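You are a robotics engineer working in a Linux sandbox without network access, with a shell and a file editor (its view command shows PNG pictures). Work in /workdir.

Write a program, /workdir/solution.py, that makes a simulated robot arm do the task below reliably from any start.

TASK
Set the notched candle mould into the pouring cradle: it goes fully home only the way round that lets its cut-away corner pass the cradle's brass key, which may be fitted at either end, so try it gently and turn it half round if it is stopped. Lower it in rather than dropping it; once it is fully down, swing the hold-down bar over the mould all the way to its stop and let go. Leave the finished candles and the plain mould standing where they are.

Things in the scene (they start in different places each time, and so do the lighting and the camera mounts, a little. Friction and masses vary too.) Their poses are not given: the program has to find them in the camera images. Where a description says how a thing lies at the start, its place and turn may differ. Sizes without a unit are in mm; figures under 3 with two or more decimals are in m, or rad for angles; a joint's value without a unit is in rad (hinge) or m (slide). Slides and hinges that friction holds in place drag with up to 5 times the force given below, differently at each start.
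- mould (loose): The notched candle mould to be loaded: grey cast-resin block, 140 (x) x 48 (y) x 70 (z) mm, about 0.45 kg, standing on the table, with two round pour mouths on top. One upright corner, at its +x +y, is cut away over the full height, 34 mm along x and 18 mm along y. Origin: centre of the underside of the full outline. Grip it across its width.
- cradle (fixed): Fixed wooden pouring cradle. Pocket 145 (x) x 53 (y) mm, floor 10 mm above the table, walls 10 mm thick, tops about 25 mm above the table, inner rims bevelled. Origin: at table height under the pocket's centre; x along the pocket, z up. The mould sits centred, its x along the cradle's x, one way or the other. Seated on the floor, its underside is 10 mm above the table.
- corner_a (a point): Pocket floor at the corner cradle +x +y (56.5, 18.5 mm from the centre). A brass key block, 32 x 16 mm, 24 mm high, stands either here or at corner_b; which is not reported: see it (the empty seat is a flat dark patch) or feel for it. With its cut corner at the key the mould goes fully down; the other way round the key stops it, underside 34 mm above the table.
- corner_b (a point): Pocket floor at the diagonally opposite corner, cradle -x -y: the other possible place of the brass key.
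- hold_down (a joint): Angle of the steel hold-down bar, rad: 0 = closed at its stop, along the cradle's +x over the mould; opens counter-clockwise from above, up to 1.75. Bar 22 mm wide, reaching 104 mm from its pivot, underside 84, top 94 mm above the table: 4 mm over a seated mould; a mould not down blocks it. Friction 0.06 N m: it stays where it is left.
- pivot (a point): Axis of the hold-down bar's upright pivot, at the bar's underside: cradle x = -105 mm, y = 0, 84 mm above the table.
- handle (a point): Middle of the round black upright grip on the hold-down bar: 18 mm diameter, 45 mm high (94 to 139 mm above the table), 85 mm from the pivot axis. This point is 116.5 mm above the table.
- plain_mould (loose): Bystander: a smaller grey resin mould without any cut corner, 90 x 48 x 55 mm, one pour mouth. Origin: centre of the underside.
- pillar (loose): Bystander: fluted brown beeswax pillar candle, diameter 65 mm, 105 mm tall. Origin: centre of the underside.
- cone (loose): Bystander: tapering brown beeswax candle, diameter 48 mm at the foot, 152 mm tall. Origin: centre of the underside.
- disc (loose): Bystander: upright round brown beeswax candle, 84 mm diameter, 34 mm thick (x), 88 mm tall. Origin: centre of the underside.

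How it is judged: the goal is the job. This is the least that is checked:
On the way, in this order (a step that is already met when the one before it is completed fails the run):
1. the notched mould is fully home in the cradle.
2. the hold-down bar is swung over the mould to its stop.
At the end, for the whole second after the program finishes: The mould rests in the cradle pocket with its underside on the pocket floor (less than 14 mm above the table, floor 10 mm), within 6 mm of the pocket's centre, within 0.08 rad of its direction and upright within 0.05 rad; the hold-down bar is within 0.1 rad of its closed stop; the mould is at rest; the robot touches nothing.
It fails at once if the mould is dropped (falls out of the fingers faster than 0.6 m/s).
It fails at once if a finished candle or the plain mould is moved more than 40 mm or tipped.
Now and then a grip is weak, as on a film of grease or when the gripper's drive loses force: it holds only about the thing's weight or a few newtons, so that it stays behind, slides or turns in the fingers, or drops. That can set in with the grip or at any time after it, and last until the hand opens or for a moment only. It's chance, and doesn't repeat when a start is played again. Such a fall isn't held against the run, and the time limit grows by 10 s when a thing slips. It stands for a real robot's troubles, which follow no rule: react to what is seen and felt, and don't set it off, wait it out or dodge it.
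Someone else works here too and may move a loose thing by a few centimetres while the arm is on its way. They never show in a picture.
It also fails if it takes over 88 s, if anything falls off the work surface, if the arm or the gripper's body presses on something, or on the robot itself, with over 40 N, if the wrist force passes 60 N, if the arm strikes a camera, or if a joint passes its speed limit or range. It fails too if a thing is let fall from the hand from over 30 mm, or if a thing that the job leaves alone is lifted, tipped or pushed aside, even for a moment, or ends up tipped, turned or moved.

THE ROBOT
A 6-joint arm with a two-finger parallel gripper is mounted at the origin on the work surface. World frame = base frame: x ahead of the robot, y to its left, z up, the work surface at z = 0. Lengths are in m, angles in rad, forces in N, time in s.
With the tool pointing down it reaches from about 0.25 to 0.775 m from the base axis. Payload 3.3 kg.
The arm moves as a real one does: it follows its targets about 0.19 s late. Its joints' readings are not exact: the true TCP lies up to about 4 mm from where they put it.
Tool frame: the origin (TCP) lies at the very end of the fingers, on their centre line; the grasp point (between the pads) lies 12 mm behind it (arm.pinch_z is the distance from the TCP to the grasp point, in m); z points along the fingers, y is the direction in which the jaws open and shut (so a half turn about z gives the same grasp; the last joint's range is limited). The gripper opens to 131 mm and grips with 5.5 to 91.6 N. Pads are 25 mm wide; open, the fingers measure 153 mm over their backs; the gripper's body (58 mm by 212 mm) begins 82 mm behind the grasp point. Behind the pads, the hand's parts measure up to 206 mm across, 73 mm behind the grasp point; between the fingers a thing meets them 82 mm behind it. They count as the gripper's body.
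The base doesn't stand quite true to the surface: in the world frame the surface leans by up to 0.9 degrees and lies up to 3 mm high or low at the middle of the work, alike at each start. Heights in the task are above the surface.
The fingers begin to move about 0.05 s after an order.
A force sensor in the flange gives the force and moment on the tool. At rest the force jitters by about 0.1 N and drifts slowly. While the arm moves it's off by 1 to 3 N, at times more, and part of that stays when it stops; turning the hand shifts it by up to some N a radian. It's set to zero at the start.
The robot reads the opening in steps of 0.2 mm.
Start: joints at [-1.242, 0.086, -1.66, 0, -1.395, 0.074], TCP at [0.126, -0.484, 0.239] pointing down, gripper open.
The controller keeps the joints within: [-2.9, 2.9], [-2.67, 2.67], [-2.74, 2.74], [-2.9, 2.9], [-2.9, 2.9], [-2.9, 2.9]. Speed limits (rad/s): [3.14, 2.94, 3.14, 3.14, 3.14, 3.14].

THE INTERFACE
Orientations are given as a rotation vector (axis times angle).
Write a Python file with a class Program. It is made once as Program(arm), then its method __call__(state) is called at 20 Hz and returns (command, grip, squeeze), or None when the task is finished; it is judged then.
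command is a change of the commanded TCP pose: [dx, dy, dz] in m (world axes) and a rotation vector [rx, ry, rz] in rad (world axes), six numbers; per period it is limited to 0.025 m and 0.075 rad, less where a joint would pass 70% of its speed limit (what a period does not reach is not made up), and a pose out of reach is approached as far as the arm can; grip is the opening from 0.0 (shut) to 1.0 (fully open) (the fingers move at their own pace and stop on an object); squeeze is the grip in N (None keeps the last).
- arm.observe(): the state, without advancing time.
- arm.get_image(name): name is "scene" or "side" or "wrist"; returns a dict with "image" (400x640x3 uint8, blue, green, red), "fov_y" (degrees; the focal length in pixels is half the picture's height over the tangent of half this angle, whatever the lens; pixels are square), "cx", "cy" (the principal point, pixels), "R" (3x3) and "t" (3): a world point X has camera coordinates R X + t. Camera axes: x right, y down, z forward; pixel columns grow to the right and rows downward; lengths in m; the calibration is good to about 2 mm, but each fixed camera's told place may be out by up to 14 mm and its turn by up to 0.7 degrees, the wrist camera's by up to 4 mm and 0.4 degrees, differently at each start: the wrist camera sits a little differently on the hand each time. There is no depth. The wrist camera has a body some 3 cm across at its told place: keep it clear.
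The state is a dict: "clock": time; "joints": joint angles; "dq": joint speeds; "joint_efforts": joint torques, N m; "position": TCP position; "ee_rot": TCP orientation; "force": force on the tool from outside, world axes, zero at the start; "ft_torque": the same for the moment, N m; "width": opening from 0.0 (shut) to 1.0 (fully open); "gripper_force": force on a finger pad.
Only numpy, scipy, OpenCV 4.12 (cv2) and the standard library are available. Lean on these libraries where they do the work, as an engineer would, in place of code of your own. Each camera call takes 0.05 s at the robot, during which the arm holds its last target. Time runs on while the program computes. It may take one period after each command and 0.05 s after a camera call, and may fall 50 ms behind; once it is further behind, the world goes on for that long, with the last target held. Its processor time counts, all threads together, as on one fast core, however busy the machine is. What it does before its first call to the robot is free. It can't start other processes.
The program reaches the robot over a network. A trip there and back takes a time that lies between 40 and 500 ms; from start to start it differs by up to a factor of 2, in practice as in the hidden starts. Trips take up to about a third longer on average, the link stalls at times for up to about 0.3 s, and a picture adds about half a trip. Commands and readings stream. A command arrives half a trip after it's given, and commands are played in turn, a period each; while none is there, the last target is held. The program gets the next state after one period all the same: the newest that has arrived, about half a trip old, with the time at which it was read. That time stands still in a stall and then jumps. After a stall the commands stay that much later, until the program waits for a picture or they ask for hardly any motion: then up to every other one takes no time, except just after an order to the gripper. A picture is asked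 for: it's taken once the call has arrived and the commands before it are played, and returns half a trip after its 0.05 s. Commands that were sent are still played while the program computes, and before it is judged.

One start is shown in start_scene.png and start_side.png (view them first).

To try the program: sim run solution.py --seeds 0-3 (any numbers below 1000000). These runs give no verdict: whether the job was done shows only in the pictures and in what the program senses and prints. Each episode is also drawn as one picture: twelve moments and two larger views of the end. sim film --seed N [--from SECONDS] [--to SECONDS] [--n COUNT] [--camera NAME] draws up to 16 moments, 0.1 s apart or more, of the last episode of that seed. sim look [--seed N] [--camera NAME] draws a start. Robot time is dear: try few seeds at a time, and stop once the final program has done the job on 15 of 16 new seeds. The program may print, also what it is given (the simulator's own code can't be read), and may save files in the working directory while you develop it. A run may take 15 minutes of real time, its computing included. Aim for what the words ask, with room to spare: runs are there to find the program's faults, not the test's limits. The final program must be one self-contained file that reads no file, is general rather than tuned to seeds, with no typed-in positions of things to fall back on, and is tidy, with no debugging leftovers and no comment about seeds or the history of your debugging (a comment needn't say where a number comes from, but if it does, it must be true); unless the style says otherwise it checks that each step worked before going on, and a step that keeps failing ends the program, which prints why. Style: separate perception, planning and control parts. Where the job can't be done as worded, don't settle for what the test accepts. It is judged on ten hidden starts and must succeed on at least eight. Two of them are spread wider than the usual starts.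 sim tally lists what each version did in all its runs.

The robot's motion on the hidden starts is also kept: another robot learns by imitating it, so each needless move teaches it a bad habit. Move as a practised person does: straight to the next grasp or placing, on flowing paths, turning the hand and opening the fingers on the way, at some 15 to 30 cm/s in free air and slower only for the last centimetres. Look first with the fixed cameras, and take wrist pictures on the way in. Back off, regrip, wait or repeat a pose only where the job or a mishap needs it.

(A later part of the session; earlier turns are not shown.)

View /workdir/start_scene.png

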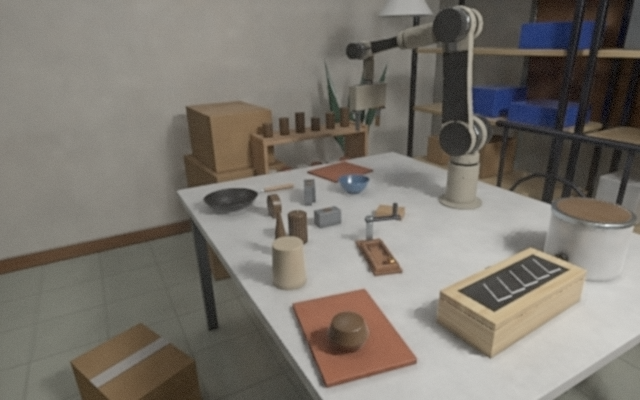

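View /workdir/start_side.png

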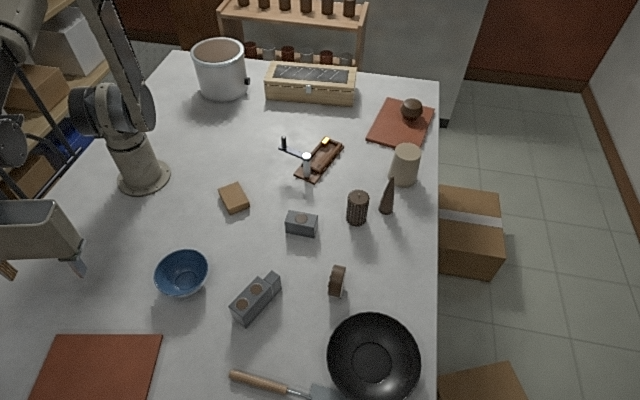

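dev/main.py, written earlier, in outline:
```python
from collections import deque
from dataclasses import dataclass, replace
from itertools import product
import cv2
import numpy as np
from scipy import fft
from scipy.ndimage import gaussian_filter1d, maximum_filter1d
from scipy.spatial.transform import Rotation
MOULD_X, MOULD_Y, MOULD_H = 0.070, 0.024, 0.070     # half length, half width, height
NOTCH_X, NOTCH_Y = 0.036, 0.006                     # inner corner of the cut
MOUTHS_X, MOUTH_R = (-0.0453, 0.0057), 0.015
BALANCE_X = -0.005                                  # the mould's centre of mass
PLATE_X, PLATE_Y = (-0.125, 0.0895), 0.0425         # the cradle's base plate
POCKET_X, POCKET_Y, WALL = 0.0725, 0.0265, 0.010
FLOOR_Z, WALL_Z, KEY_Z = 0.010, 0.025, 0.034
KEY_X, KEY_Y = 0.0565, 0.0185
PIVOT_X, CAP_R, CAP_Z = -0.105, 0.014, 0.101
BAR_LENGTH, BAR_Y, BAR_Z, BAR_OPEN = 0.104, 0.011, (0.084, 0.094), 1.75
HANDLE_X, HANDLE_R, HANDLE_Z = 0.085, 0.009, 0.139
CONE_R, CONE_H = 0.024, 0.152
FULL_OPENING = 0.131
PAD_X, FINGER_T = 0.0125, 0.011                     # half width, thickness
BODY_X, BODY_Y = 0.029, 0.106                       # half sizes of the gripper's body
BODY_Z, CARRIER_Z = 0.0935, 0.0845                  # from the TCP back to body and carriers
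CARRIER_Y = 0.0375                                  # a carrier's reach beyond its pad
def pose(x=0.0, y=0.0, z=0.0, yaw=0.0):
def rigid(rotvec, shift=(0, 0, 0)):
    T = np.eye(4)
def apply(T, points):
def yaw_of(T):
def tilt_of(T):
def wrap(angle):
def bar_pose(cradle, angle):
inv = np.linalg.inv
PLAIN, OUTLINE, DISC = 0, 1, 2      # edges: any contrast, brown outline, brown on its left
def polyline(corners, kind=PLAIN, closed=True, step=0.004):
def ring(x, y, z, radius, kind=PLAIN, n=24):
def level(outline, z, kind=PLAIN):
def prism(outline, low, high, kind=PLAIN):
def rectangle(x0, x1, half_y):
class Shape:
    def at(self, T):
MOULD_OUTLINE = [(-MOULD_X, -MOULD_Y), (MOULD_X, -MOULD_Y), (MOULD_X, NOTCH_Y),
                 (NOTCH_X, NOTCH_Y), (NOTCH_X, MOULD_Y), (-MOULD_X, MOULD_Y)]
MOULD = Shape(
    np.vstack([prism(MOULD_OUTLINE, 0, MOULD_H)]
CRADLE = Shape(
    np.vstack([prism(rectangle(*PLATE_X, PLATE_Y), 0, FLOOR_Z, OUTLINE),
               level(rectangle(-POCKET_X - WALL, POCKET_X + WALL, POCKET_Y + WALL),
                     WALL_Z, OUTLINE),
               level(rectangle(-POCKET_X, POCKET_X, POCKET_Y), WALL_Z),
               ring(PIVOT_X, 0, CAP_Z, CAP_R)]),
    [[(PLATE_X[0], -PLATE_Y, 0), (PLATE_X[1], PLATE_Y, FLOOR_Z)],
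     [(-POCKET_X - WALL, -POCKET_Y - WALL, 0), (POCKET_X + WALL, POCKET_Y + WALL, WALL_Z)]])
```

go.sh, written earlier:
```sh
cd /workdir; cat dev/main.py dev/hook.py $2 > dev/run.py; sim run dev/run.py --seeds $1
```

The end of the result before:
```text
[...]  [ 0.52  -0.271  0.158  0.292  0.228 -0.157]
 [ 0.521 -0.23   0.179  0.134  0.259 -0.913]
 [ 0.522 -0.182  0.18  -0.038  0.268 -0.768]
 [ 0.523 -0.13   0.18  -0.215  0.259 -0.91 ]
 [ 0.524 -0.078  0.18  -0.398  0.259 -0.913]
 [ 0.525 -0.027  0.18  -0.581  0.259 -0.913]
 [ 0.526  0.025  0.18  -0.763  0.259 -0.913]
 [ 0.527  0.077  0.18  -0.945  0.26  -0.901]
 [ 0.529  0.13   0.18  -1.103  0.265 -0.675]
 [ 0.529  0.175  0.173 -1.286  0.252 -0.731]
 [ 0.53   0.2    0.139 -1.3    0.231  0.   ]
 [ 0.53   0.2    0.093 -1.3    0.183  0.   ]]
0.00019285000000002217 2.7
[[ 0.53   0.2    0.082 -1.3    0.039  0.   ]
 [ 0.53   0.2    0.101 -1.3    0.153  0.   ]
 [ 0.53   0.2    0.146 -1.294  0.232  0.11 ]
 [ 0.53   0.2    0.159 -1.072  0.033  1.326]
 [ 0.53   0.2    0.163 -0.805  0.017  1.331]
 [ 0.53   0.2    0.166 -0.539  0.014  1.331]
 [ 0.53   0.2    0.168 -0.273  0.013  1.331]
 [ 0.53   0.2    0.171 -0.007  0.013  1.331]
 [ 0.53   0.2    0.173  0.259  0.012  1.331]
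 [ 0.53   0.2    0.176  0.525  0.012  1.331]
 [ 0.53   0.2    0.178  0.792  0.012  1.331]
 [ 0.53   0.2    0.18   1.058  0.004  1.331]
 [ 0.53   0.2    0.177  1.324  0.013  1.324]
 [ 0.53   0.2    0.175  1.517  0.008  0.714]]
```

```bash
cd /workdir; bash dev/go.sh 1-3
```

```text
seed 1: ran (19.14 s, 0.23 s of it while the program computed)
  peaks (forces smoothed over 0.04 s; joint_speed as a share of its limit): {'wrist_N': 20.03, 'joint_speed': 0.48}
  printed:
    0.0 mould_from_afar Fit(<524.3 -281.3 -2.7 -0.1 0.1 120.3> s=0.92 n=283)
    0.0 survey [Fit(<535.7 189.7 -2.2 -0.1 0.3 110.0> s=0.93 n=267), Fit(<546.8 201.3 -5.4 -0.3 -0.0 111.2> s=0.90 n=260)] [1.675, 1.550] [-0.046, -0.030] [0.787 0.06 ] 0.766
    0.0 scene <524.3 -281.3 -2.7 -0.1 0.1 120.3> <535.7 189.7 -2.2 -0.1 0.3 110.0> 1.675 -1
    2.7 mould_below Fit(<524.2 -269.3 -1.3 -0.1 -0.0 120.3> s=0.90 n=208)
    3.3 mould_below Fit(<523.7 -270.6 2.1 -0.0 -0.0 120.6> s=0.98 n=158)
    7.6 mould_in_hand Fit(<530.0 133.3 173.1 0.1 0.4 -83.0> s=0.96 n=108)
    7.6 sight <-3.6 -3.1 39.0 180.0 -0.5 -180.0> Fit(<527.1 195.5 2.8 -0.1 0.3 110.4> s=0.96 n=163)
    8.6 mould_in_hand Fit(<527.2 196.7 66.9 -0.0 0.4 -69.5> s=0.96 n=110)
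    8.6 sight <-3.0 -3.2 39.9 180.0 -1.1 -180.0> Fit(<527.6 194.3 5.1 -0.1 0.3 110.0> s=0.93 n=82)
    10.9 lowered <0.1 -0.2 -0.3 -0.1 0.0 0.0> [ 0.5119 -1.3888  8.8975]
    13.1 loaded <527.5 199.0 3.1 -0.1 0.2 110.4> 1.600 0.960 Fit(<527.1 199.8 13.4 0.1 -0.2 -69.6> s=0.97 n=177) <-0.8 -0.2 0.3 0.0 -0.0 0.0>
    16.8 swung True [-5.1244 -5.2924  3.7839] [-0.0186 -0.001   0.1102]
    17.6 loaded <533.1 199.6 2.3 -0.1 0.2 110.3> 0.020 0.935 Fit(<532.3 199.7 14.0 0.1 -0.2 -69.2> s=0.90 n=46) <-0.4 -0.7 1.7 -0.0 0.0 0.4>
    The mould is home and the bar is at its stop.
    /workdir/data/r4109284504.pkl
seed 2: ran (18.98 s, 0.25 s of it while the program computed)
  peaks (forces smoothed over 0.04 s; joint_speed as a share of its limit): {'wrist_N': 22.83, 'joint_speed': 0.49}; upsets: ['mould was moved 19 mm at 3.2 s']
  printed:
    0.0 mould_from_afar Fit(<496.5 -64.8 -3.2 0.0 -0.2 20.4> s=0.97 n=250)
    0.0 survey [Fit(<620.2 311.1 -1.7 0.0 -0.2 71.7> s=0.97 n=238), Fit(<608.4 311.7 -8.8 -0.1 -1.2 69.9> s=0.91 n=265)] [1.600, 1.600] [-0.100, -0.048] [0.763 0.077] 0.832
    0.0 scene <496.5 -64.8 -3.2 0.0 -0.2 20.4> <620.2 311.1 -1.7 0.0 -0.2 71.7> 1.600 -1
    3.1 mould_below Fit(<495.6 -85.9 1.2 0.0 -0.0 18.9> s=0.62 n=178)
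    3.8 mould_below Fit(<495.6 -86.0 2.1 -0.0 -0.0 18.9> s=0.98 n=131)
    7.6 mould_in_hand Fit(<604.4 251.3 175.4 0.2 0.0 -97.0> s=0.97 n=80)
    7.6 sight <6.0 0.7 37.2 -180.0 0.2 0.1> Fit(<605.2 300.8 1.0 0.1 -0.2 70.8> s=0.91 n=61)
    8.5 mould_in_hand Fit(<606.7 297.9 68.5 0.0 -0.2 -109.4> s=0.96 n=80)
    8.5 sight <6.0 0.5 38.4 -180.0 0.5 0.2> Fit(<606.2 299.7 3.1 0.1 -0.1 70.9> s=0.95 n=85)
    10.7 lowered <0.3 0.2 2.1 0.1 -0.1 0.0> [-4.2879  1.5904 28.2713]
    12.9 loaded <603.1 295.9 2.2 0.1 -0.1 70.9> 1.555 0.958 Fit(<603.3 296.6 10.4 -0.1 0.1 -108.8> s=0.92 n=176) <-0.8 -0.0 -1.9 0.0 -0.0 0.3>
    16.6 swung True [-6.5318  4.7223 -0.5848] [-0.0202 -0.0005  0.1105]
    17.5 loaded <606.1 299.9 3.5 0.1 -0.1 70.9> 0.000 0.954 Fit(<606.3 300.0 14.3 -0.1 0.1 -109.2> s=0.96 n=48) <-0.2 0.1 0.8 0.0 -0.0 -0.0>
    The mould is home and the bar is at its stop.
    /workdir/data/r4110044194.pkl
seed 3: ran (19.71 s, 0.25 s of it while the program computed)
  peaks (forces smoothed over 0.04 s; joint_speed as a share of its limit): {'wrist_N': 20.35, 'joint_speed': 0.44}; upsets: ['mould was moved 25 mm at 2.2 s']
  printed:
    0.0 mould_from_afar Fit(<466.1 -218.5 -3.0 0.2 0.4 132.5> s=0.94 n=281)
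    0.0 survey [Fit(<591.3 299.0 -3.2 0.1 0.5 93.6> s=0.86 n=331), Fit(<577.8 299.5 -6.6 -0.1 0.2 94.4> s=0.86 n=262)] [1.575, 1.525] [-0.093, -0.037] [0.819 0.034] 0.812
    0.0 scene <466.1 -218.5 -3.0 0.2 0.4 132.5> <591.3 299.0 -3.2 0.1 0.5 93.6> 1.575 -1
    2.8 mould_below Fit(<444.7 -191.1 -2.1 -0.0 -0.0 132.3> s=0.93 n=191)
    3.5 mould_below Fit(<444.7 -193.6 2.6 -0.0 -0.0 132.4> s=0.96 n=156)
    7.7 mould_in_hand Fit(<575.8 239.9 172.3 0.2 -0.4 -97.5> s=0.97 n=102)
    7.7 sight <-5.4 -0.2 38.3 180.0 0.3 180.0> Fit(<577.8 307.1 6.0 0.1 0.5 93.5> s=0.98 n=141)
    8.7 mould_in_hand Fit(<579.2 308.4 72.2 0.0 -0.1 -86.4> s=0.98 n=103)
    8.7 sight <-4.2 0.1 37.3 180.0 -0.2 180.0> Fit(<578.3 306.8 7.8 0.1 0.5 93.4> s=0.98 n=62)
    11.2 lowered <0.0 0.1 0.3 0.1 0.0 0.0> [-1.8112 -1.9734  9.0629]
    13.4 loaded <578.8 306.9 7.2 0.1 0.4 93.5> 1.545 0.916 Fit(<578.7 307.6 16.0 -0.1 -0.4 -86.4> s=0.93 n=176) <-0.7 -0.1 -1.1 0.0 -0.0 0.1>
    17.3 swung True [-6.2133 -1.2362  1.2303] [-0.0197 -0.0007  0.1099]
    18.1 loaded <579.5 306.7 6.4 0.1 0.4 93.4> 0.020 0.904 Fit(<578.9 307.7 16.4 -0.1 -0.4 -86.6> s=0.96 n=48) <-0.9 -0.5 -0.0 0.0 -0.0 0.0>
    The mould is home and the bar is at its stop.
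    /workdir/data/r4109360222.pkl
seed 1 drawn, picture: /workdir/pics/film_8_1.png
seed 2 drawn, picture: /workdir/pics/film_8_2.png
seed 3 drawn, picture: /workdir/pics/film_8_3.png
3 run
```

View /workdir/pics/film_8_2.png

```bash
cd /workdir; cat > dev/show.py <<'E'
import sys,pickle,numpy as np,cv2
sys.path.insert(0,'dev')
import main
class U(pickle.Unpickler):
    def find_class(s,m,n): return getattr(main,n) if n in('Fit','Scene') else super().find_class(m,n)
def load(f): return U(open(f,'rb')).load()
if __name__=='__main__':
  np.set_printoptions(precision=1,suppress=True,linewidth=170)
  L=load(sys.argv[1]); a,b=map(float,sys.argv[2:4]); st=int(sys.argv[4]) if len(sys.argv)>4 else 1
  for s in L['states'][::st]:
    if a<=s['clock']<=b: print('%.2f'%s['clock'],s['cmd'][:3]*1000,s['position']*1000,s['force'],(s['ft_torque']*100).round(),'%.1f %.0f %.0f'%(s['width']*131,s['gripper_force'],s['grip']*1000))
  ims=[p['image'] for p in L['pics'][3:]]; ims+=[ims[0]*0]*(-len(ims)%3)
  cv2.imwrite('/tmp/a.png',np.vstack([np.hstack(ims[i:i+3]) for i in range(0,len(ims),3)]))
E
python3 dev/show.py data/r4110044194.pkl 2.5 5.6;python3 dev/show.py data/r4110044194.pkl 8 11.5; python3 dev/show.py data/r4110044194.pkl 13.5 17.6 2; python3 -c "
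import sys; sys.path.insert(0,'dev')
from show import *
print(load('data/r4110044194.pkl')['pics'][3]['t'])"
```

View /tmp/a.png

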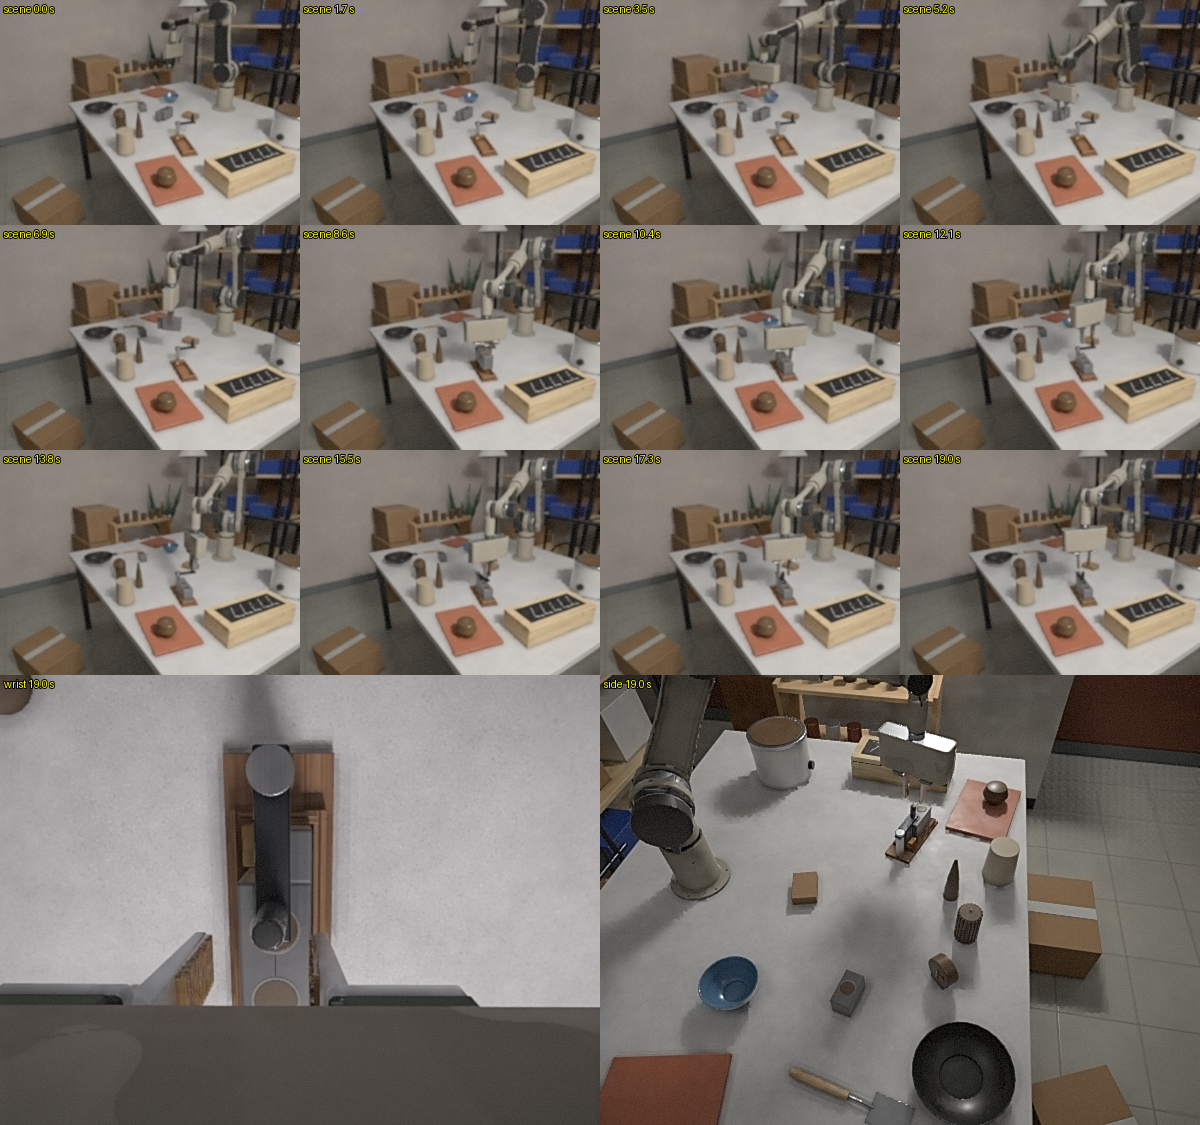

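```text
2.53 [ 418.2 -150.6  224. ] [ 360.8 -213.3  232.9] [-0.5  1.5  0.1] [ 0.  2. -1.] 72.1 0 72
2.58 [ 426.9 -140.6  222.1] [ 369.5 -203.3  232. ] [-0.7  2.   0.3] [-0.  1. -1.] 72.1 0 72
2.63 [ 435.7 -130.6  219.9] [ 378.4 -193.4  231. ] [-0.2  0.   0.3] [-1. -0.  2.] 72.1 0 72
2.68 [ 444.3 -120.7  217.4] [ 387.2 -183.4  230. ] [-1.7  1.2 -0.1] [-1.  1. -1.] 72.1 0 72
2.73 [ 453.  -110.9  214.5] [ 396.  -173.5  228.8] [ 1.2  2.9 -2.5] [-1.  0. -1.] 72.1 0 72
2.78 [ 461.5 -101.2  210.9] [ 404.7 -163.6  227.4] [-0.7  2.8 -2.3] [-1. -1.  0.] 72.1 0 72
2.83 [469.9 -91.6 206.6] [ 413.5 -153.6  225.8] [-2.3  2.9 -1.9] [-0.  0. -3.] 72.1 0 72
2.88 [477.6 -82.9 201.4] [ 422.2 -143.7  224. ] [-2.4  3.  -0.7] [-1.  0.  0.] 72.1 0 72
2.93 [483.8 -75.8 195.6] [ 431.  -133.9  221.9] [-1.4  3.4 -0.4] [-2. -1. -1.] 72.1 0 72
2.98 [488.4 -70.6 189. ] [ 439.6 -124.   219.4] [-0.3  1.7  0.2] [-2. -0. -3.] 72.1 0 72
3.03 [491.  -67.5 181.7] [ 448.3 -114.3  216.5] [-0.   1.6  1.3] [-0. -2. -1.] 72.1 0 72
3.08 [491.8 -66.6 175. ] [ 456.7 -104.8  213. ] [-0.1  2.5  0. ] [ 2. -2. -1.] 72.1 0 72
3.13 [491.6 -70.9 169.8] [464.7 -95.8 208.8] [0.2 2.6 1.7] [ 2. -5. -1.] 72.1 0 72
3.36 [491.4 -75.4 162.6] [486.8 -70.8 183.8] [-0.4  2.9 -0.3] [ 4. -6.  1.] 72.1 0 72
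3.41 [491.2 -79.7 153.3] [488.5 -69.3 180.5] [-0.7  3.1 -0.2] [ 0. -4. -0.] 72.1 0 72
3.46 [491.  -83.2 142. ] [489.6 -68.5 178.6] [-0.9  3.  -0.1] [4. 0. 0.] 72.1 0 72
3.51 [490.9 -85.5 130.6] [491.  -68.5 177.3] [-1.1  2.1  0.9] [ 1.  4. -2.] 72.1 0 72
3.56 [490.9 -86.7 120.7] [493.  -69.1 175.4] [-0.1  4.1  1.5] [ 5. -3.  0.] 72.1 0 72
3.61 [490.8 -87.2 112.5] [494.4 -71.2 171.4] [-0.7  2.7  2.3] [ 4. -4.  0.] 72.1 0 72
3.66 [490.8 -87.5 106. ] [494.6 -74.3 164.5] [-1.5  1.6  0.8] [-1. -3. -1.] 72.1 0 72
3.71 [490.8 -87.5 101.2] [494.2 -77.5 155.5] [-1.1  1.3  1. ] [-5. -0. -1.] 72.1 0 72
3.76 [490.8 -87.6  96.7] [493.6 -80.4 145.5] [-1.8  2.5  0.8] [-7.  0. -1.] 72.1 0 72
3.99 [490.8 -87.6  91.2] [491.1 -86.1 109. ] [-0.3  2.9 -1. ] [-4.  2.  1.] 72.1 0 72
4.04 [490.8 -87.7  85.6] [490.9 -86.5 106. ] [ 0.6  1.5 -1. ] [-5.  1.  0.] 72.1 0 72
4.09 [490.8 -87.7  80. ] [491.1 -86.8 104.4] [-0.2  1.9  0.4] [-3.  3.  1.] 72.1 0 72
4.14 [490.8 -87.7  74.4] [491.7 -87.1 103.2] [-1.4  1.9  1.3] [-3. -1. -0.] 72.1 0 72
4.19 [490.8 -87.7  68.9] [492.3 -87.4 101.1] [-1.4  2.8  2. ] [-3. -2. -0.] 72.1 0 72
4.24 [490.8 -87.7  63.3] [492.6 -87.6  97.6] [-0.7  2.3  1.2] [-5. -2. -0.] 72.1 0 72
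4.29 [490.8 -87.7  57.7] [492.4 -87.7  93. ] [-0.3  3.   0.5] [-3. -0. -1.] 72.1 0 72
4.34 [490.8 -87.7  52.1] [491.9 -87.8  87.5] [-0.1  2.6  0.8] [-4. -0.  1.] 72.1 0 72
4.39 [490.8 -87.7  46.9] [491.5 -87.8  81.8] [-1.6  2.   0.4] [-3. -0.  1.] 72.1 0 72
4.44 [490.8 -87.7  43.1] [491.1 -87.9  76. ] [-0.8  2.7  0.5] [-4. -0. -0.] 72.1 0 72
4.49 [490.8 -87.7  40.9] [490.9 -87.9  70.3] [-2.   3.7  0.5] [-2.  1.  0.] 72.1 0 72
4.54 [490.8 -87.7  40.1] [490.9 -87.9  64.7] [-1.7  2.1  1. ] [-6. -2. -2.] 72.1 0 72
4.59 [490.8 -87.7  40.1] [490.8 -87.9  59.2] [-0.8  2.5  0.1] [-2. -2. -0.] 72.1 0 72
4.64 [490.8 -87.7  40.1] [490.7 -87.9  54. ] [-0.4  1.8  0.6] [-3. -0. -1.] 72.1 0 72
4.69 [490.8 -87.7  40.1] [490.5 -87.9  49.4] [-0.9  1.6  1. ] [-2. -0. -2.] 72.1 0 0
4.74 [490.8 -87.7  40.1] [490.3 -87.9  45.9] [-0.1  2.4 -0.2] [-1.  1.  1.] 72.1 0 0
4.79 [490.8 -87.7  40.1] [490.2 -87.9  43.5] [ 0.   2.7 -0.7] [-2.  1.  1.] 72.1 0 0
4.84 [490.8 -87.7  40.1] [490.3 -87.9  42.1] [-0.5  3.  -0.2] [-3.  1. -0.] 71.1 0 0
4.89 [490.8 -87.7  40.1] [490.6 -88.   41.5] [-0.3  1.8  0.2] [-3.  1.  0.] 64.1 0 0
4.94 [490.8 -87.7  40.1] [490.9 -88.   41.4] [-0.6  2.   0.3] [-2. -1.  0.] 53.9 0 0
4.99 [490.8 -87.7  42. ] [491.1 -88.   41.3] [-1.3  1.4  3.5] [-15.  15.  -1.] 47.8 40 0
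5.04 [490.8 -87.7  44. ] [491.1 -88.   41.3] [-2.1  2.6  2.8] [20. 39.  4.] 47.8 40 0
5.09 [490.8 -87.7  48. ] [491.1 -88.   41.3] [-1.9  2.7  3. ] [16. 38.  3.] 47.8 40 0
5.14 [490.8 -87.7  54. ] [491.1 -88.   41.3] [-1.8  2.6  3.1] [17. 39.  3.] 47.8 40 0
5.19 [490.8 -87.7  61.7] [491.1 -88.   41.3] [-1.8  2.6  2.9] [16. 39.  5.] 47.8 40 0
5.24 [490.8 -87.7  71.2] [491.1 -88.   41.3] [-1.9  2.7  2.7] [17. 38.  5.] 47.8 40 0
5.29 [490.8 -87.7  82.5] [491.  -88.   41.4] [ 1.1  2.7 -4.7] [ -5. -21.   1.] 47.8 40 0
5.34 [490.8 -87.7  95.5] [489.7 -87.9  42.2] [-0.1  2.3 -5.6] [-4. -9. -1.] 47.8 40 0
5.39 [490.8 -87.7 109.3] [487.2 -87.6  44.9] [-2.4  3.6 -7.2] [-1. 11. -0.] 47.8 40 0
5.44 [490.8 -87.6 123.3] [485.9 -87.5  50.3] [-2.8  3.1 -6.8] [-0. 14. -1.] 47.8 40 0
5.49 [491.  -87.1 137.2] [486.4 -87.5  58.4] [-2.4  2.8 -6. ] [-4.  4. -1.] 47.8 40 0
5.54 [491.5 -85.6 151. ] [487.6 -87.6  68.3] [-2.4  2.1 -4.6] [-2. -4. -1.] 47.8 40 0
5.59 [492.4 -82.8 164.6] [488.4 -87.7  79.5] [-1.9  4.1 -5.2] [-2. -3. -0.] 47.8 40 0
8.02 [607.7 305.9 147. ] [611.2 283.6 202.7] [-1.2 -2.7 -3.3] [-12.  14.   3.] 47.8 40 0
8.07 [607.7 305.9 133.7] [611.2 287.2 200.2] [-2.2 -1.  -0.9] [-6.  8.  1.] 47.8 40 0
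8.12 [607.7 305.9 121.8] [612.1 291.7 195.7] [ 0.4 -0.6 -0.4] [ 5. -5.  1.] 47.8 40 0
8.17 [607.7 305.9 111.5] [612.2 295.7 188.5] [ 0.2 -2.1 -2.3] [10. -5.  2.] 47.8 40 0
8.22 [607.7 305.9 102.9] [611.7 298.8 178.7] [-1.6 -1.2 -2.7] [9. 1. 2.] 47.8 40 0
8.27 [607.7 305.9  95.8] [611.  300.9 167.2] [-1.8 -0.9 -4.1] [9. 1. 3.] 47.8 40 0
8.32 [607.7 305.9  90.3] [610.5 302.1 154.9] [-0.6 -0.7 -4.1] [7. 3. 1.] 47.8 40 0
8.37 [607.7 305.9  86.5] [610.  302.8 142.7] [-1.3 -1.  -4.4] [4. 2. 1.] 47.8 40 0
8.42 [607.7 305.9  84.3] [609.6 303.  131.2] [ 0.7 -2.3 -5.4] [3. 0. 2.] 47.8 40 0
8.47 [608.1 305.3  82.8] [609.3 303.1 120.9] [ 0.5 -2.7 -5.1] [ 2. -0.  4.] 47.8 40 0
8.69 [608.5 304.7  81.6] [608.6 304.1  91.8] [-0.6 -1.7 -5.8] [ 2. -0.  3.] 47.8 40 0
8.74 [608.5 304.7  81.6] [608.4 304.4  89.3] [ 0.2 -1.3 -5.9] [ 0. -0.  2.] 47.8 40 0
8.79 [608.5 304.7  81.4] [608.3 304.8  87.9] [-0.2 -2.  -4.3] [1. 1. 4.] 47.8 40 0
8.84 [608.5 304.7  80.5] [608.5 305.2  87. ] [-0.5 -1.6 -3.4] [ 2. -1.  2.] 47.8 40 0
8.89 [608.5 304.7  79.6] [608.7 305.6  86.1] [-0.1 -1.  -3.9] [ 3. -1.  2.] 47.8 40 0
8.94 [608.5 304.7  78.6] [608.6 305.8  85.1] [-0.2 -1.  -4.8] [ 0. -3.  1.] 47.8 40 0
8.99 [608.5 304.7  77.7] [608.3 305.9  84.2] [-1.  -1.  -3.6] [1. 1. 2.] 47.8 40 0
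9.04 [608.5 304.7  76.9] [608.1 305.9  83.4] [-0.9 -1.4 -4.1] [-1.  0.  2.] 47.8 40 0
9.09 [608.5 304.7  76. ] [608.  305.9  82.5] [-0.9 -1.2 -3.9] [-0.  1.  1.] 47.8 40 0
9.14 [608.5 304.7  75.1] [608.  306.   81.6] [-0.6 -2.1 -4.3] [ 2. -1.  3.] 47.8 40 0
9.19 [608.5 304.7  74.2] [608.  306.   80.7] [-0.5 -1.6 -4.5] [ 0. -1.  3.] 47.8 40 0
9.24 [608.5 304.7  73.1] [607.9 306.   79.6] [-0.5 -1.2 -4.8] [ 1. -1.  1.] 47.8 40 0
9.29 [608.5 304.7  72.1] [607.9 306.   78.6] [-0.4 -1.6 -4.4] [0. 0. 2.] 47.8 40 0
9.34 [608.5 304.7  71.1] [607.8 305.9  77.6] [-0.4 -0.9 -3.6] [-1.  2.  2.] 47.8 40 0
9.39 [608.5 304.7  70.2] [607.8 306.   76.7] [-0.9 -1.2 -3.8] [2. 1. 3.] 47.8 40 0
9.44 [608.5 304.7  69.2] [607.9 305.8  75.7] [-0.5 -1.4 -3.7] [ 3. -0.  4.] 47.8 40 0
9.49 [608.5 304.7  68.3] [608.  305.6  74.8] [-0.9 -1.6 -3.9] [ 1. -2.  4.] 47.8 40 0
9.54 [608.5 304.7  67.3] [608.1 305.3  73.8] [-1.1 -2.  -4.3] [1. 0. 2.] 47.8 40 0
9.59 [608.5 304.7  66.3] [608.2 305.1  72.8] [-1.1 -1.6 -3.9] [-0.  1.  2.] 47.8 40 0
9.64 [608.5 304.7  65.3] [608.3 304.9  71.8] [-0.2 -1.7 -3.3] [0. 1. 2.] 47.8 40 0
9.69 [608.5 304.7  64.3] [608.4 304.7  70.8] [-0.4 -1.4 -4. ] [-0.  1.  2.] 47.8 40 0
9.74 [608.5 304.7  63.6] [608.4 304.6  69.9] [-0.1 -1.2 -4.2] [-1. -1.  2.] 47.8 40 0
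9.79 [608.5 304.7  63.6] [608.5 304.6  68.9] [-1.  -1.2 -3.9] [-0.  2.  2.] 47.8 40 0
9.84 [608.5 304.7  63.6] [608.5 304.5  67.9] [-0.9 -1.1 -4.1] [ 0. -1.  1.] 47.8 40 0
9.89 [608.5 304.7  63.6] [608.5 304.5  66.9] [-0.8 -1.3 -5.1] [-0. -1.  3.] 47.8 40 0
9.94 [608.5 304.7  63.6] [608.5 304.5  66. ] [-1.  -1.7 -5. ] [ 1. -3.  2.] 47.8 40 0
9.99 [608.5 304.7  63.6] [608.5 304.4  65.2] [-0.8 -1.3 -4.2] [ 0. -1.  3.] 47.8 40 0
10.04 [608.5 304.7  62.1] [608.4 304.4  64.6] [-0.9 -0.9 -4. ] [-0. -0.  4.] 47.8 40 0
10.09 [608.5 304.7  60.6] [608.4 304.4  64.3] [-0.4 -1.4 -4.5] [-1. -1.  3.] 47.8 40 0
10.14 [608.5 304.7  59.1] [608.4 304.4  64.1] [-0.5 -1.2 -4.7] [ 1. -0.  2.] 47.8 40 0
10.19 [608.5 304.7  57.6] [608.5 304.4  64.1] [-0.7 -1.5 -4.4] [-2. -1.  2.] 47.8 40 0
10.24 [608.5 304.7  56.1] [608.6 304.5  64. ] [-0.7 -1.8 -4.1] [ 2. -1.  1.] 47.8 40 0
10.29 [608.5 304.7  54.6] [608.7 304.6  63.4] [-0.4 -1.7 -4.5] [ 1. -1.  2.] 47.8 40 0
10.34 [608.5 304.7  53.5] [608.8 304.6  62.5] [-0.6 -1.  -3.9] [-1. -0.  2.] 47.8 40 0
10.39 [608.5 304.7  52.2] [608.7 304.6  61.2] [-1.2 -1.1 -3.7] [ 1. -1.  1.] 47.8 40 0
10.44 [608.5 304.7  50.8] [608.6 304.5  59.8] [-0.3 -1.4 -4.3] [ 1. -1.  3.] 47.8 40 0
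10.49 [608.5 304.7  49.6] [608.5 304.4  58.2] [-1.5 -1.7 -4.7] [-1. -2.  4.] 47.8 40 0
10.54 [608.5 304.7  49.6] [608.5 304.4  56.7] [-0.8 -1.2 -4.4] [-1.  0.  2.] 47.8 40 0
10.59 [608.5 304.7  49.6] [608.4 304.4  55.3] [-0.7 -1.5 -4.2] [ 1. -0.  2.] 47.8 40 0
10.64 [608.5 304.7  49.6] [608.5 304.4  54. ] [-0.  -0.2 -1.6] [ 2. 12. -2.] 47.8 40 0
10.69 [608.5 304.7  53.2] [608.6 304.5  53.7] [-3.9 -0.4 22.7] [-20. 177.  -4.] 47.8 40 0
10.74 [608.5 304.7  53.2] [608.6 304.5  53.7] [-4.3 -0.4 21.6] [-25. 172.  -4.] 47.8 40 64
10.79 [608.5 304.7  53.2] [608.6 304.5  53.7] [-5.7 -1.4 22.6] [-38. 209.  -3.] 47.8 40 64
10.84 [608.5 304.7  53.2] [608.6 304.5  53.7] [-5.7 -1.6 22.6] [-41. 210.  -4.] 47.8 40 64
10.89 [608.5 304.7  53.2] [608.7 304.5  53.4] [-0.  -0.6  1.6] [4. 3. 2.] 48.6 0 64
10.94 [608.5 304.7  54.8] [609.2 304.9  53.1] [ 0.2 -1.4 -0.9] [ 2. -4.  3.] 55.6 0 64
10.99 [608.5 304.7  56.6] [609.2 304.9  53.1] [ 0.1 -1.8 -0.1] [-0.  4.  2.] 61.2 0 64
11.04 [608.5 304.7  60.8] [609.2 304.9  53.1] [-0.1 -1.6  0.2] [0. 2. 2.] 63.0 0 64
11.09 [608.5 304.7  66.6] [609.3 304.9  53.1] [-0.1 -1.5  0.3] [-0.  1.  2.] 63.7 0 64
11.14 [608.5 304.7  74. ] [609.3 304.9  53.1] [ 0.1 -1.6  0.2] [-0. -0.  1.] 63.9 0 64
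11.19 [608.5 304.7  83.2] [609.2 304.8  53.1] [ 0.3 -1.4  0.6] [ 4. -5.  3.] 63.9 0 64
11.24 [608.5 304.7  94.1] [608.3 304.3  53.1] [-0.3 -1.3  0.5] [ 3. -3.  2.] 63.9 0 64
11.29 [608.1 304.4 106.6] [606.6 303.4  53.8] [-0.9 -0.7 -0.8] [-2.  2.  1.] 63.9 0 64
11.34 [606.7 303.5 120.1] [605.4 302.7  56.6] [-1.4 -1.5 -2.7] [-4.  5.  2.] 63.9 0 64
11.39 [604.1 301.8 132.8] [605.3 302.6  62.3] [-1.8 -2.3 -2.2] [-1.  1.  2.] 63.9 0 64
11.44 [600.9 299.6 142.7] [605.9 303.   70.7] [-0.6 -1.5 -1.6] [ 1. -3.  3.] 63.9 0 64
11.49 [598.2 297.8 148.8] [606.8 303.5  81. ] [-0.7 -1.6 -2. ] [ 0. -3.  3.] 63.9 0 64
13.52 [492.4 229.2 114.7] [494.9 227.7 147.3] [-0.1  1.6  1.2] [-2. -0. -1.] 44.2 0 44
13.62 [492.4 229.2 113.9] [493.9 227.6 135.2] [0.9 0.5 0.7] [-2.  1. -1.] 44.0 0 44
13.72 [492.4 229.2 113.9] [492.7 227.7 123.9] [-0.6  0.8 -1. ] [-1.  1. -1.] 44.0 0 0
13.82 [492.4 229.2 113.9] [492.1 228.  117.4] [ 0.4  0.9 -0.5] [-3.  3.  0.] 44.0 0 0
13.92 [492.4 229.2 113.9] [492.3 228.5 115.4] [ 0.7  1.4 -0.1] [0. 1. 1.] 36.0 0 0
14.02 [492.6 229.7 113.9] [492.5 228.7 115.1] [-2.2  0.5  2.2] [-9. 35. -2.] 17.7 5 0
14.12 [493.5 232.1 113.9] [492.5 228.7 115.1] [-1.8 -0.3  3.4] [-38.  38.  -6.] 17.7 8 0
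14.22 [495.7 237.  114. ] [492.5 228.7 115.1] [-1.9 -1.2  4.1] [-61.  41.  -1.] 17.7 8 0
14.32 [499.6 244.2 114. ] [492.6 229.1 114.8] [-0.1 -0.8 16.6] [-69.  10.   2.] 17.7 8 0
14.42 [505.7 252.9 114. ] [493.5 231.1 114.6] [-1.8 -1.9 16. ] [-58.  50.   3.] 17.7 8 0
14.52 [513.2 261.2 114. ] [496.  236.2 114.5] [-7.4 -0.4 15. ] [-30. 143.  -5.] 17.7 8 0
14.62 [521.7 268.4 114. ] [500.  243.1 114.4] [-6.4 -0.1 16. ] [-35. 121.  -5.] 17.7 8 0
14.72 [531.1 274.4 114.1] [505.8 251.1 114.5] [-4.7  0.1 16. ] [-35. 116.  -7.] 17.7 8 0
14.82 [541.1 279.1 114.1] [513.1 259.  114.6] [-4.9 -2.3 14.9] [-57.  90.  -8.] 17.7 8 0
14.92 [551.7 282.5 114.1] [521.5 266.1 114.7] [-5.8 -2.9 16.5] [-75.  78.  -9.] 17.7 8 0
15.02 [562.7 284.5 114.1] [530.8 272.1 114.7] [-3.5 -6.2 16.5] [-107.   56.   -6.] 17.7 8 0
15.12 [573.5 285.  114.1] [540.6 276.9 114.8] [ -0.8 -11.1  14.1] [-241.   -9.   -0.] 17.7 8 0
15.22 [581.8 284.5 114.1] [550.3 280.7 114.3] [  0.1 -10.1  11.3] [-249.   12.    1.] 17.7 8 0
15.32 [587.4 283.7 114.1] [560.6 283.  114.1] [ -3.7 -11.2  15.3] [-239.   42.    1.] 17.7 8 0
15.42 [590.4 283.1 114.1] [570.5 284.  113.9] [ -2.6 -11.1  14.4] [-222.   68.    1.] 17.7 8 0
15.52 [591.9 282.7 114.1] [578.7 284.  113.8] [ -4.7 -10.7  14. ] [-207.   85.    0.] 17.7 8 0
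15.62 [593.5 282.4 114.1] [584.4 283.5 113.7] [ -4.5 -11.3  14.4] [-197.   97.    1.] 17.7 8 0
15.72 [595.  281.9 114.1] [587.9 283.  113.6] [ -4.8 -10.1  13.1] [-193.   97.    4.] 17.7 8 0
15.82 [596.6 281.5 114.1] [590.2 282.6 113.6] [-5.8 -8.6 12.8] [-189.   94.    5.] 17.7 8 0
15.92 [598.1 281.  114.1] [591.9 282.2 113.6] [-5.7 -8.  12.7] [-182.   98.    6.] 17.7 8 0
16.02 [599.6 280.5 114.1] [593.5 281.9 113.6] [ -5.4 -10.1  13.1] [-180.   98.   10.] 17.7 8 0
16.12 [600.1 280.3 114.1] [595.1 281.5 113.6] [-6.1 -8.2 11.7] [-167.   99.    7.] 17.7 8 0
16.22 [601.5 279.9 114.1] [596.6 281.  113.6] [-5.3 -9.7 12.3] [-171.  101.   11.] 17.7 8 0
16.32 [602.8 279.4 114.1] [597.9 280.7 113.6] [-5.6 -8.7 12.4] [-170.  104.    8.] 17.7 8 0
16.42 [603.7 279.1 114.1] [598.9 280.4 113.6] [-6.1 -8.1 11.8] [-153.  118.    1.] 17.7 8 0
16.52 [604.7 278.8 114.1] [599.9 280.1 113.6] [-6.6 -7.5 11.9] [-128.  138.   -4.] 17.7 8 0
16.62 [601.1 280.  114.1] [600.5 280.  113.6] [-10.   -6.3  14.2] [-122.  189.   -3.] 17.7 8 0
16.72 [601.1 280.  114.1] [600.5 280.  113.5] [-13.7  -5.9  15.7] [-104.  279.    3.] 17.7 8 44
16.82 [601.1 280.  114.1] [600.8 280.1 113.4] [ 0.2 -0.9  0.5] [  8. -18.   3.] 18.7 0 44
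16.92 [601.1 280.  117. ] [601.6 280.6 113.4] [-0.8 -1.8  1.1] [ 4. -2.  3.] 35.7 0 44
17.02 [601.1 280.  125.8] [601.1 281.  113.1] [-0.4 -1.2 -0.3] [ 2. -0.  3.] 43.0 0 44
17.12 [601.1 280.  140.6] [600.8 281.1 112.9] [-0.8 -0.9 -0.5] [ 0. -2.  2.] 43.8 0 44
17.22 [601.1 280.  155.3] [600.3 280.6 114.7] [-0.8 -0.4 -1.7] [ 2. -3.  2.] 44.0 0 44
17.32 [601.1 280.  164.2] [598.7 279.2 123. ] [-0.7 -0.1 -0.5] [0. 3. 2.] 44.0 0 44
17.42 [601.1 280.  167.1] [600.2 279.6 138.3] [-0.6 -0.8 -0.8] [ 0. -2.  3.] 44.0 0 44
[-0.23275347  0.40350239  0.48290887]
```

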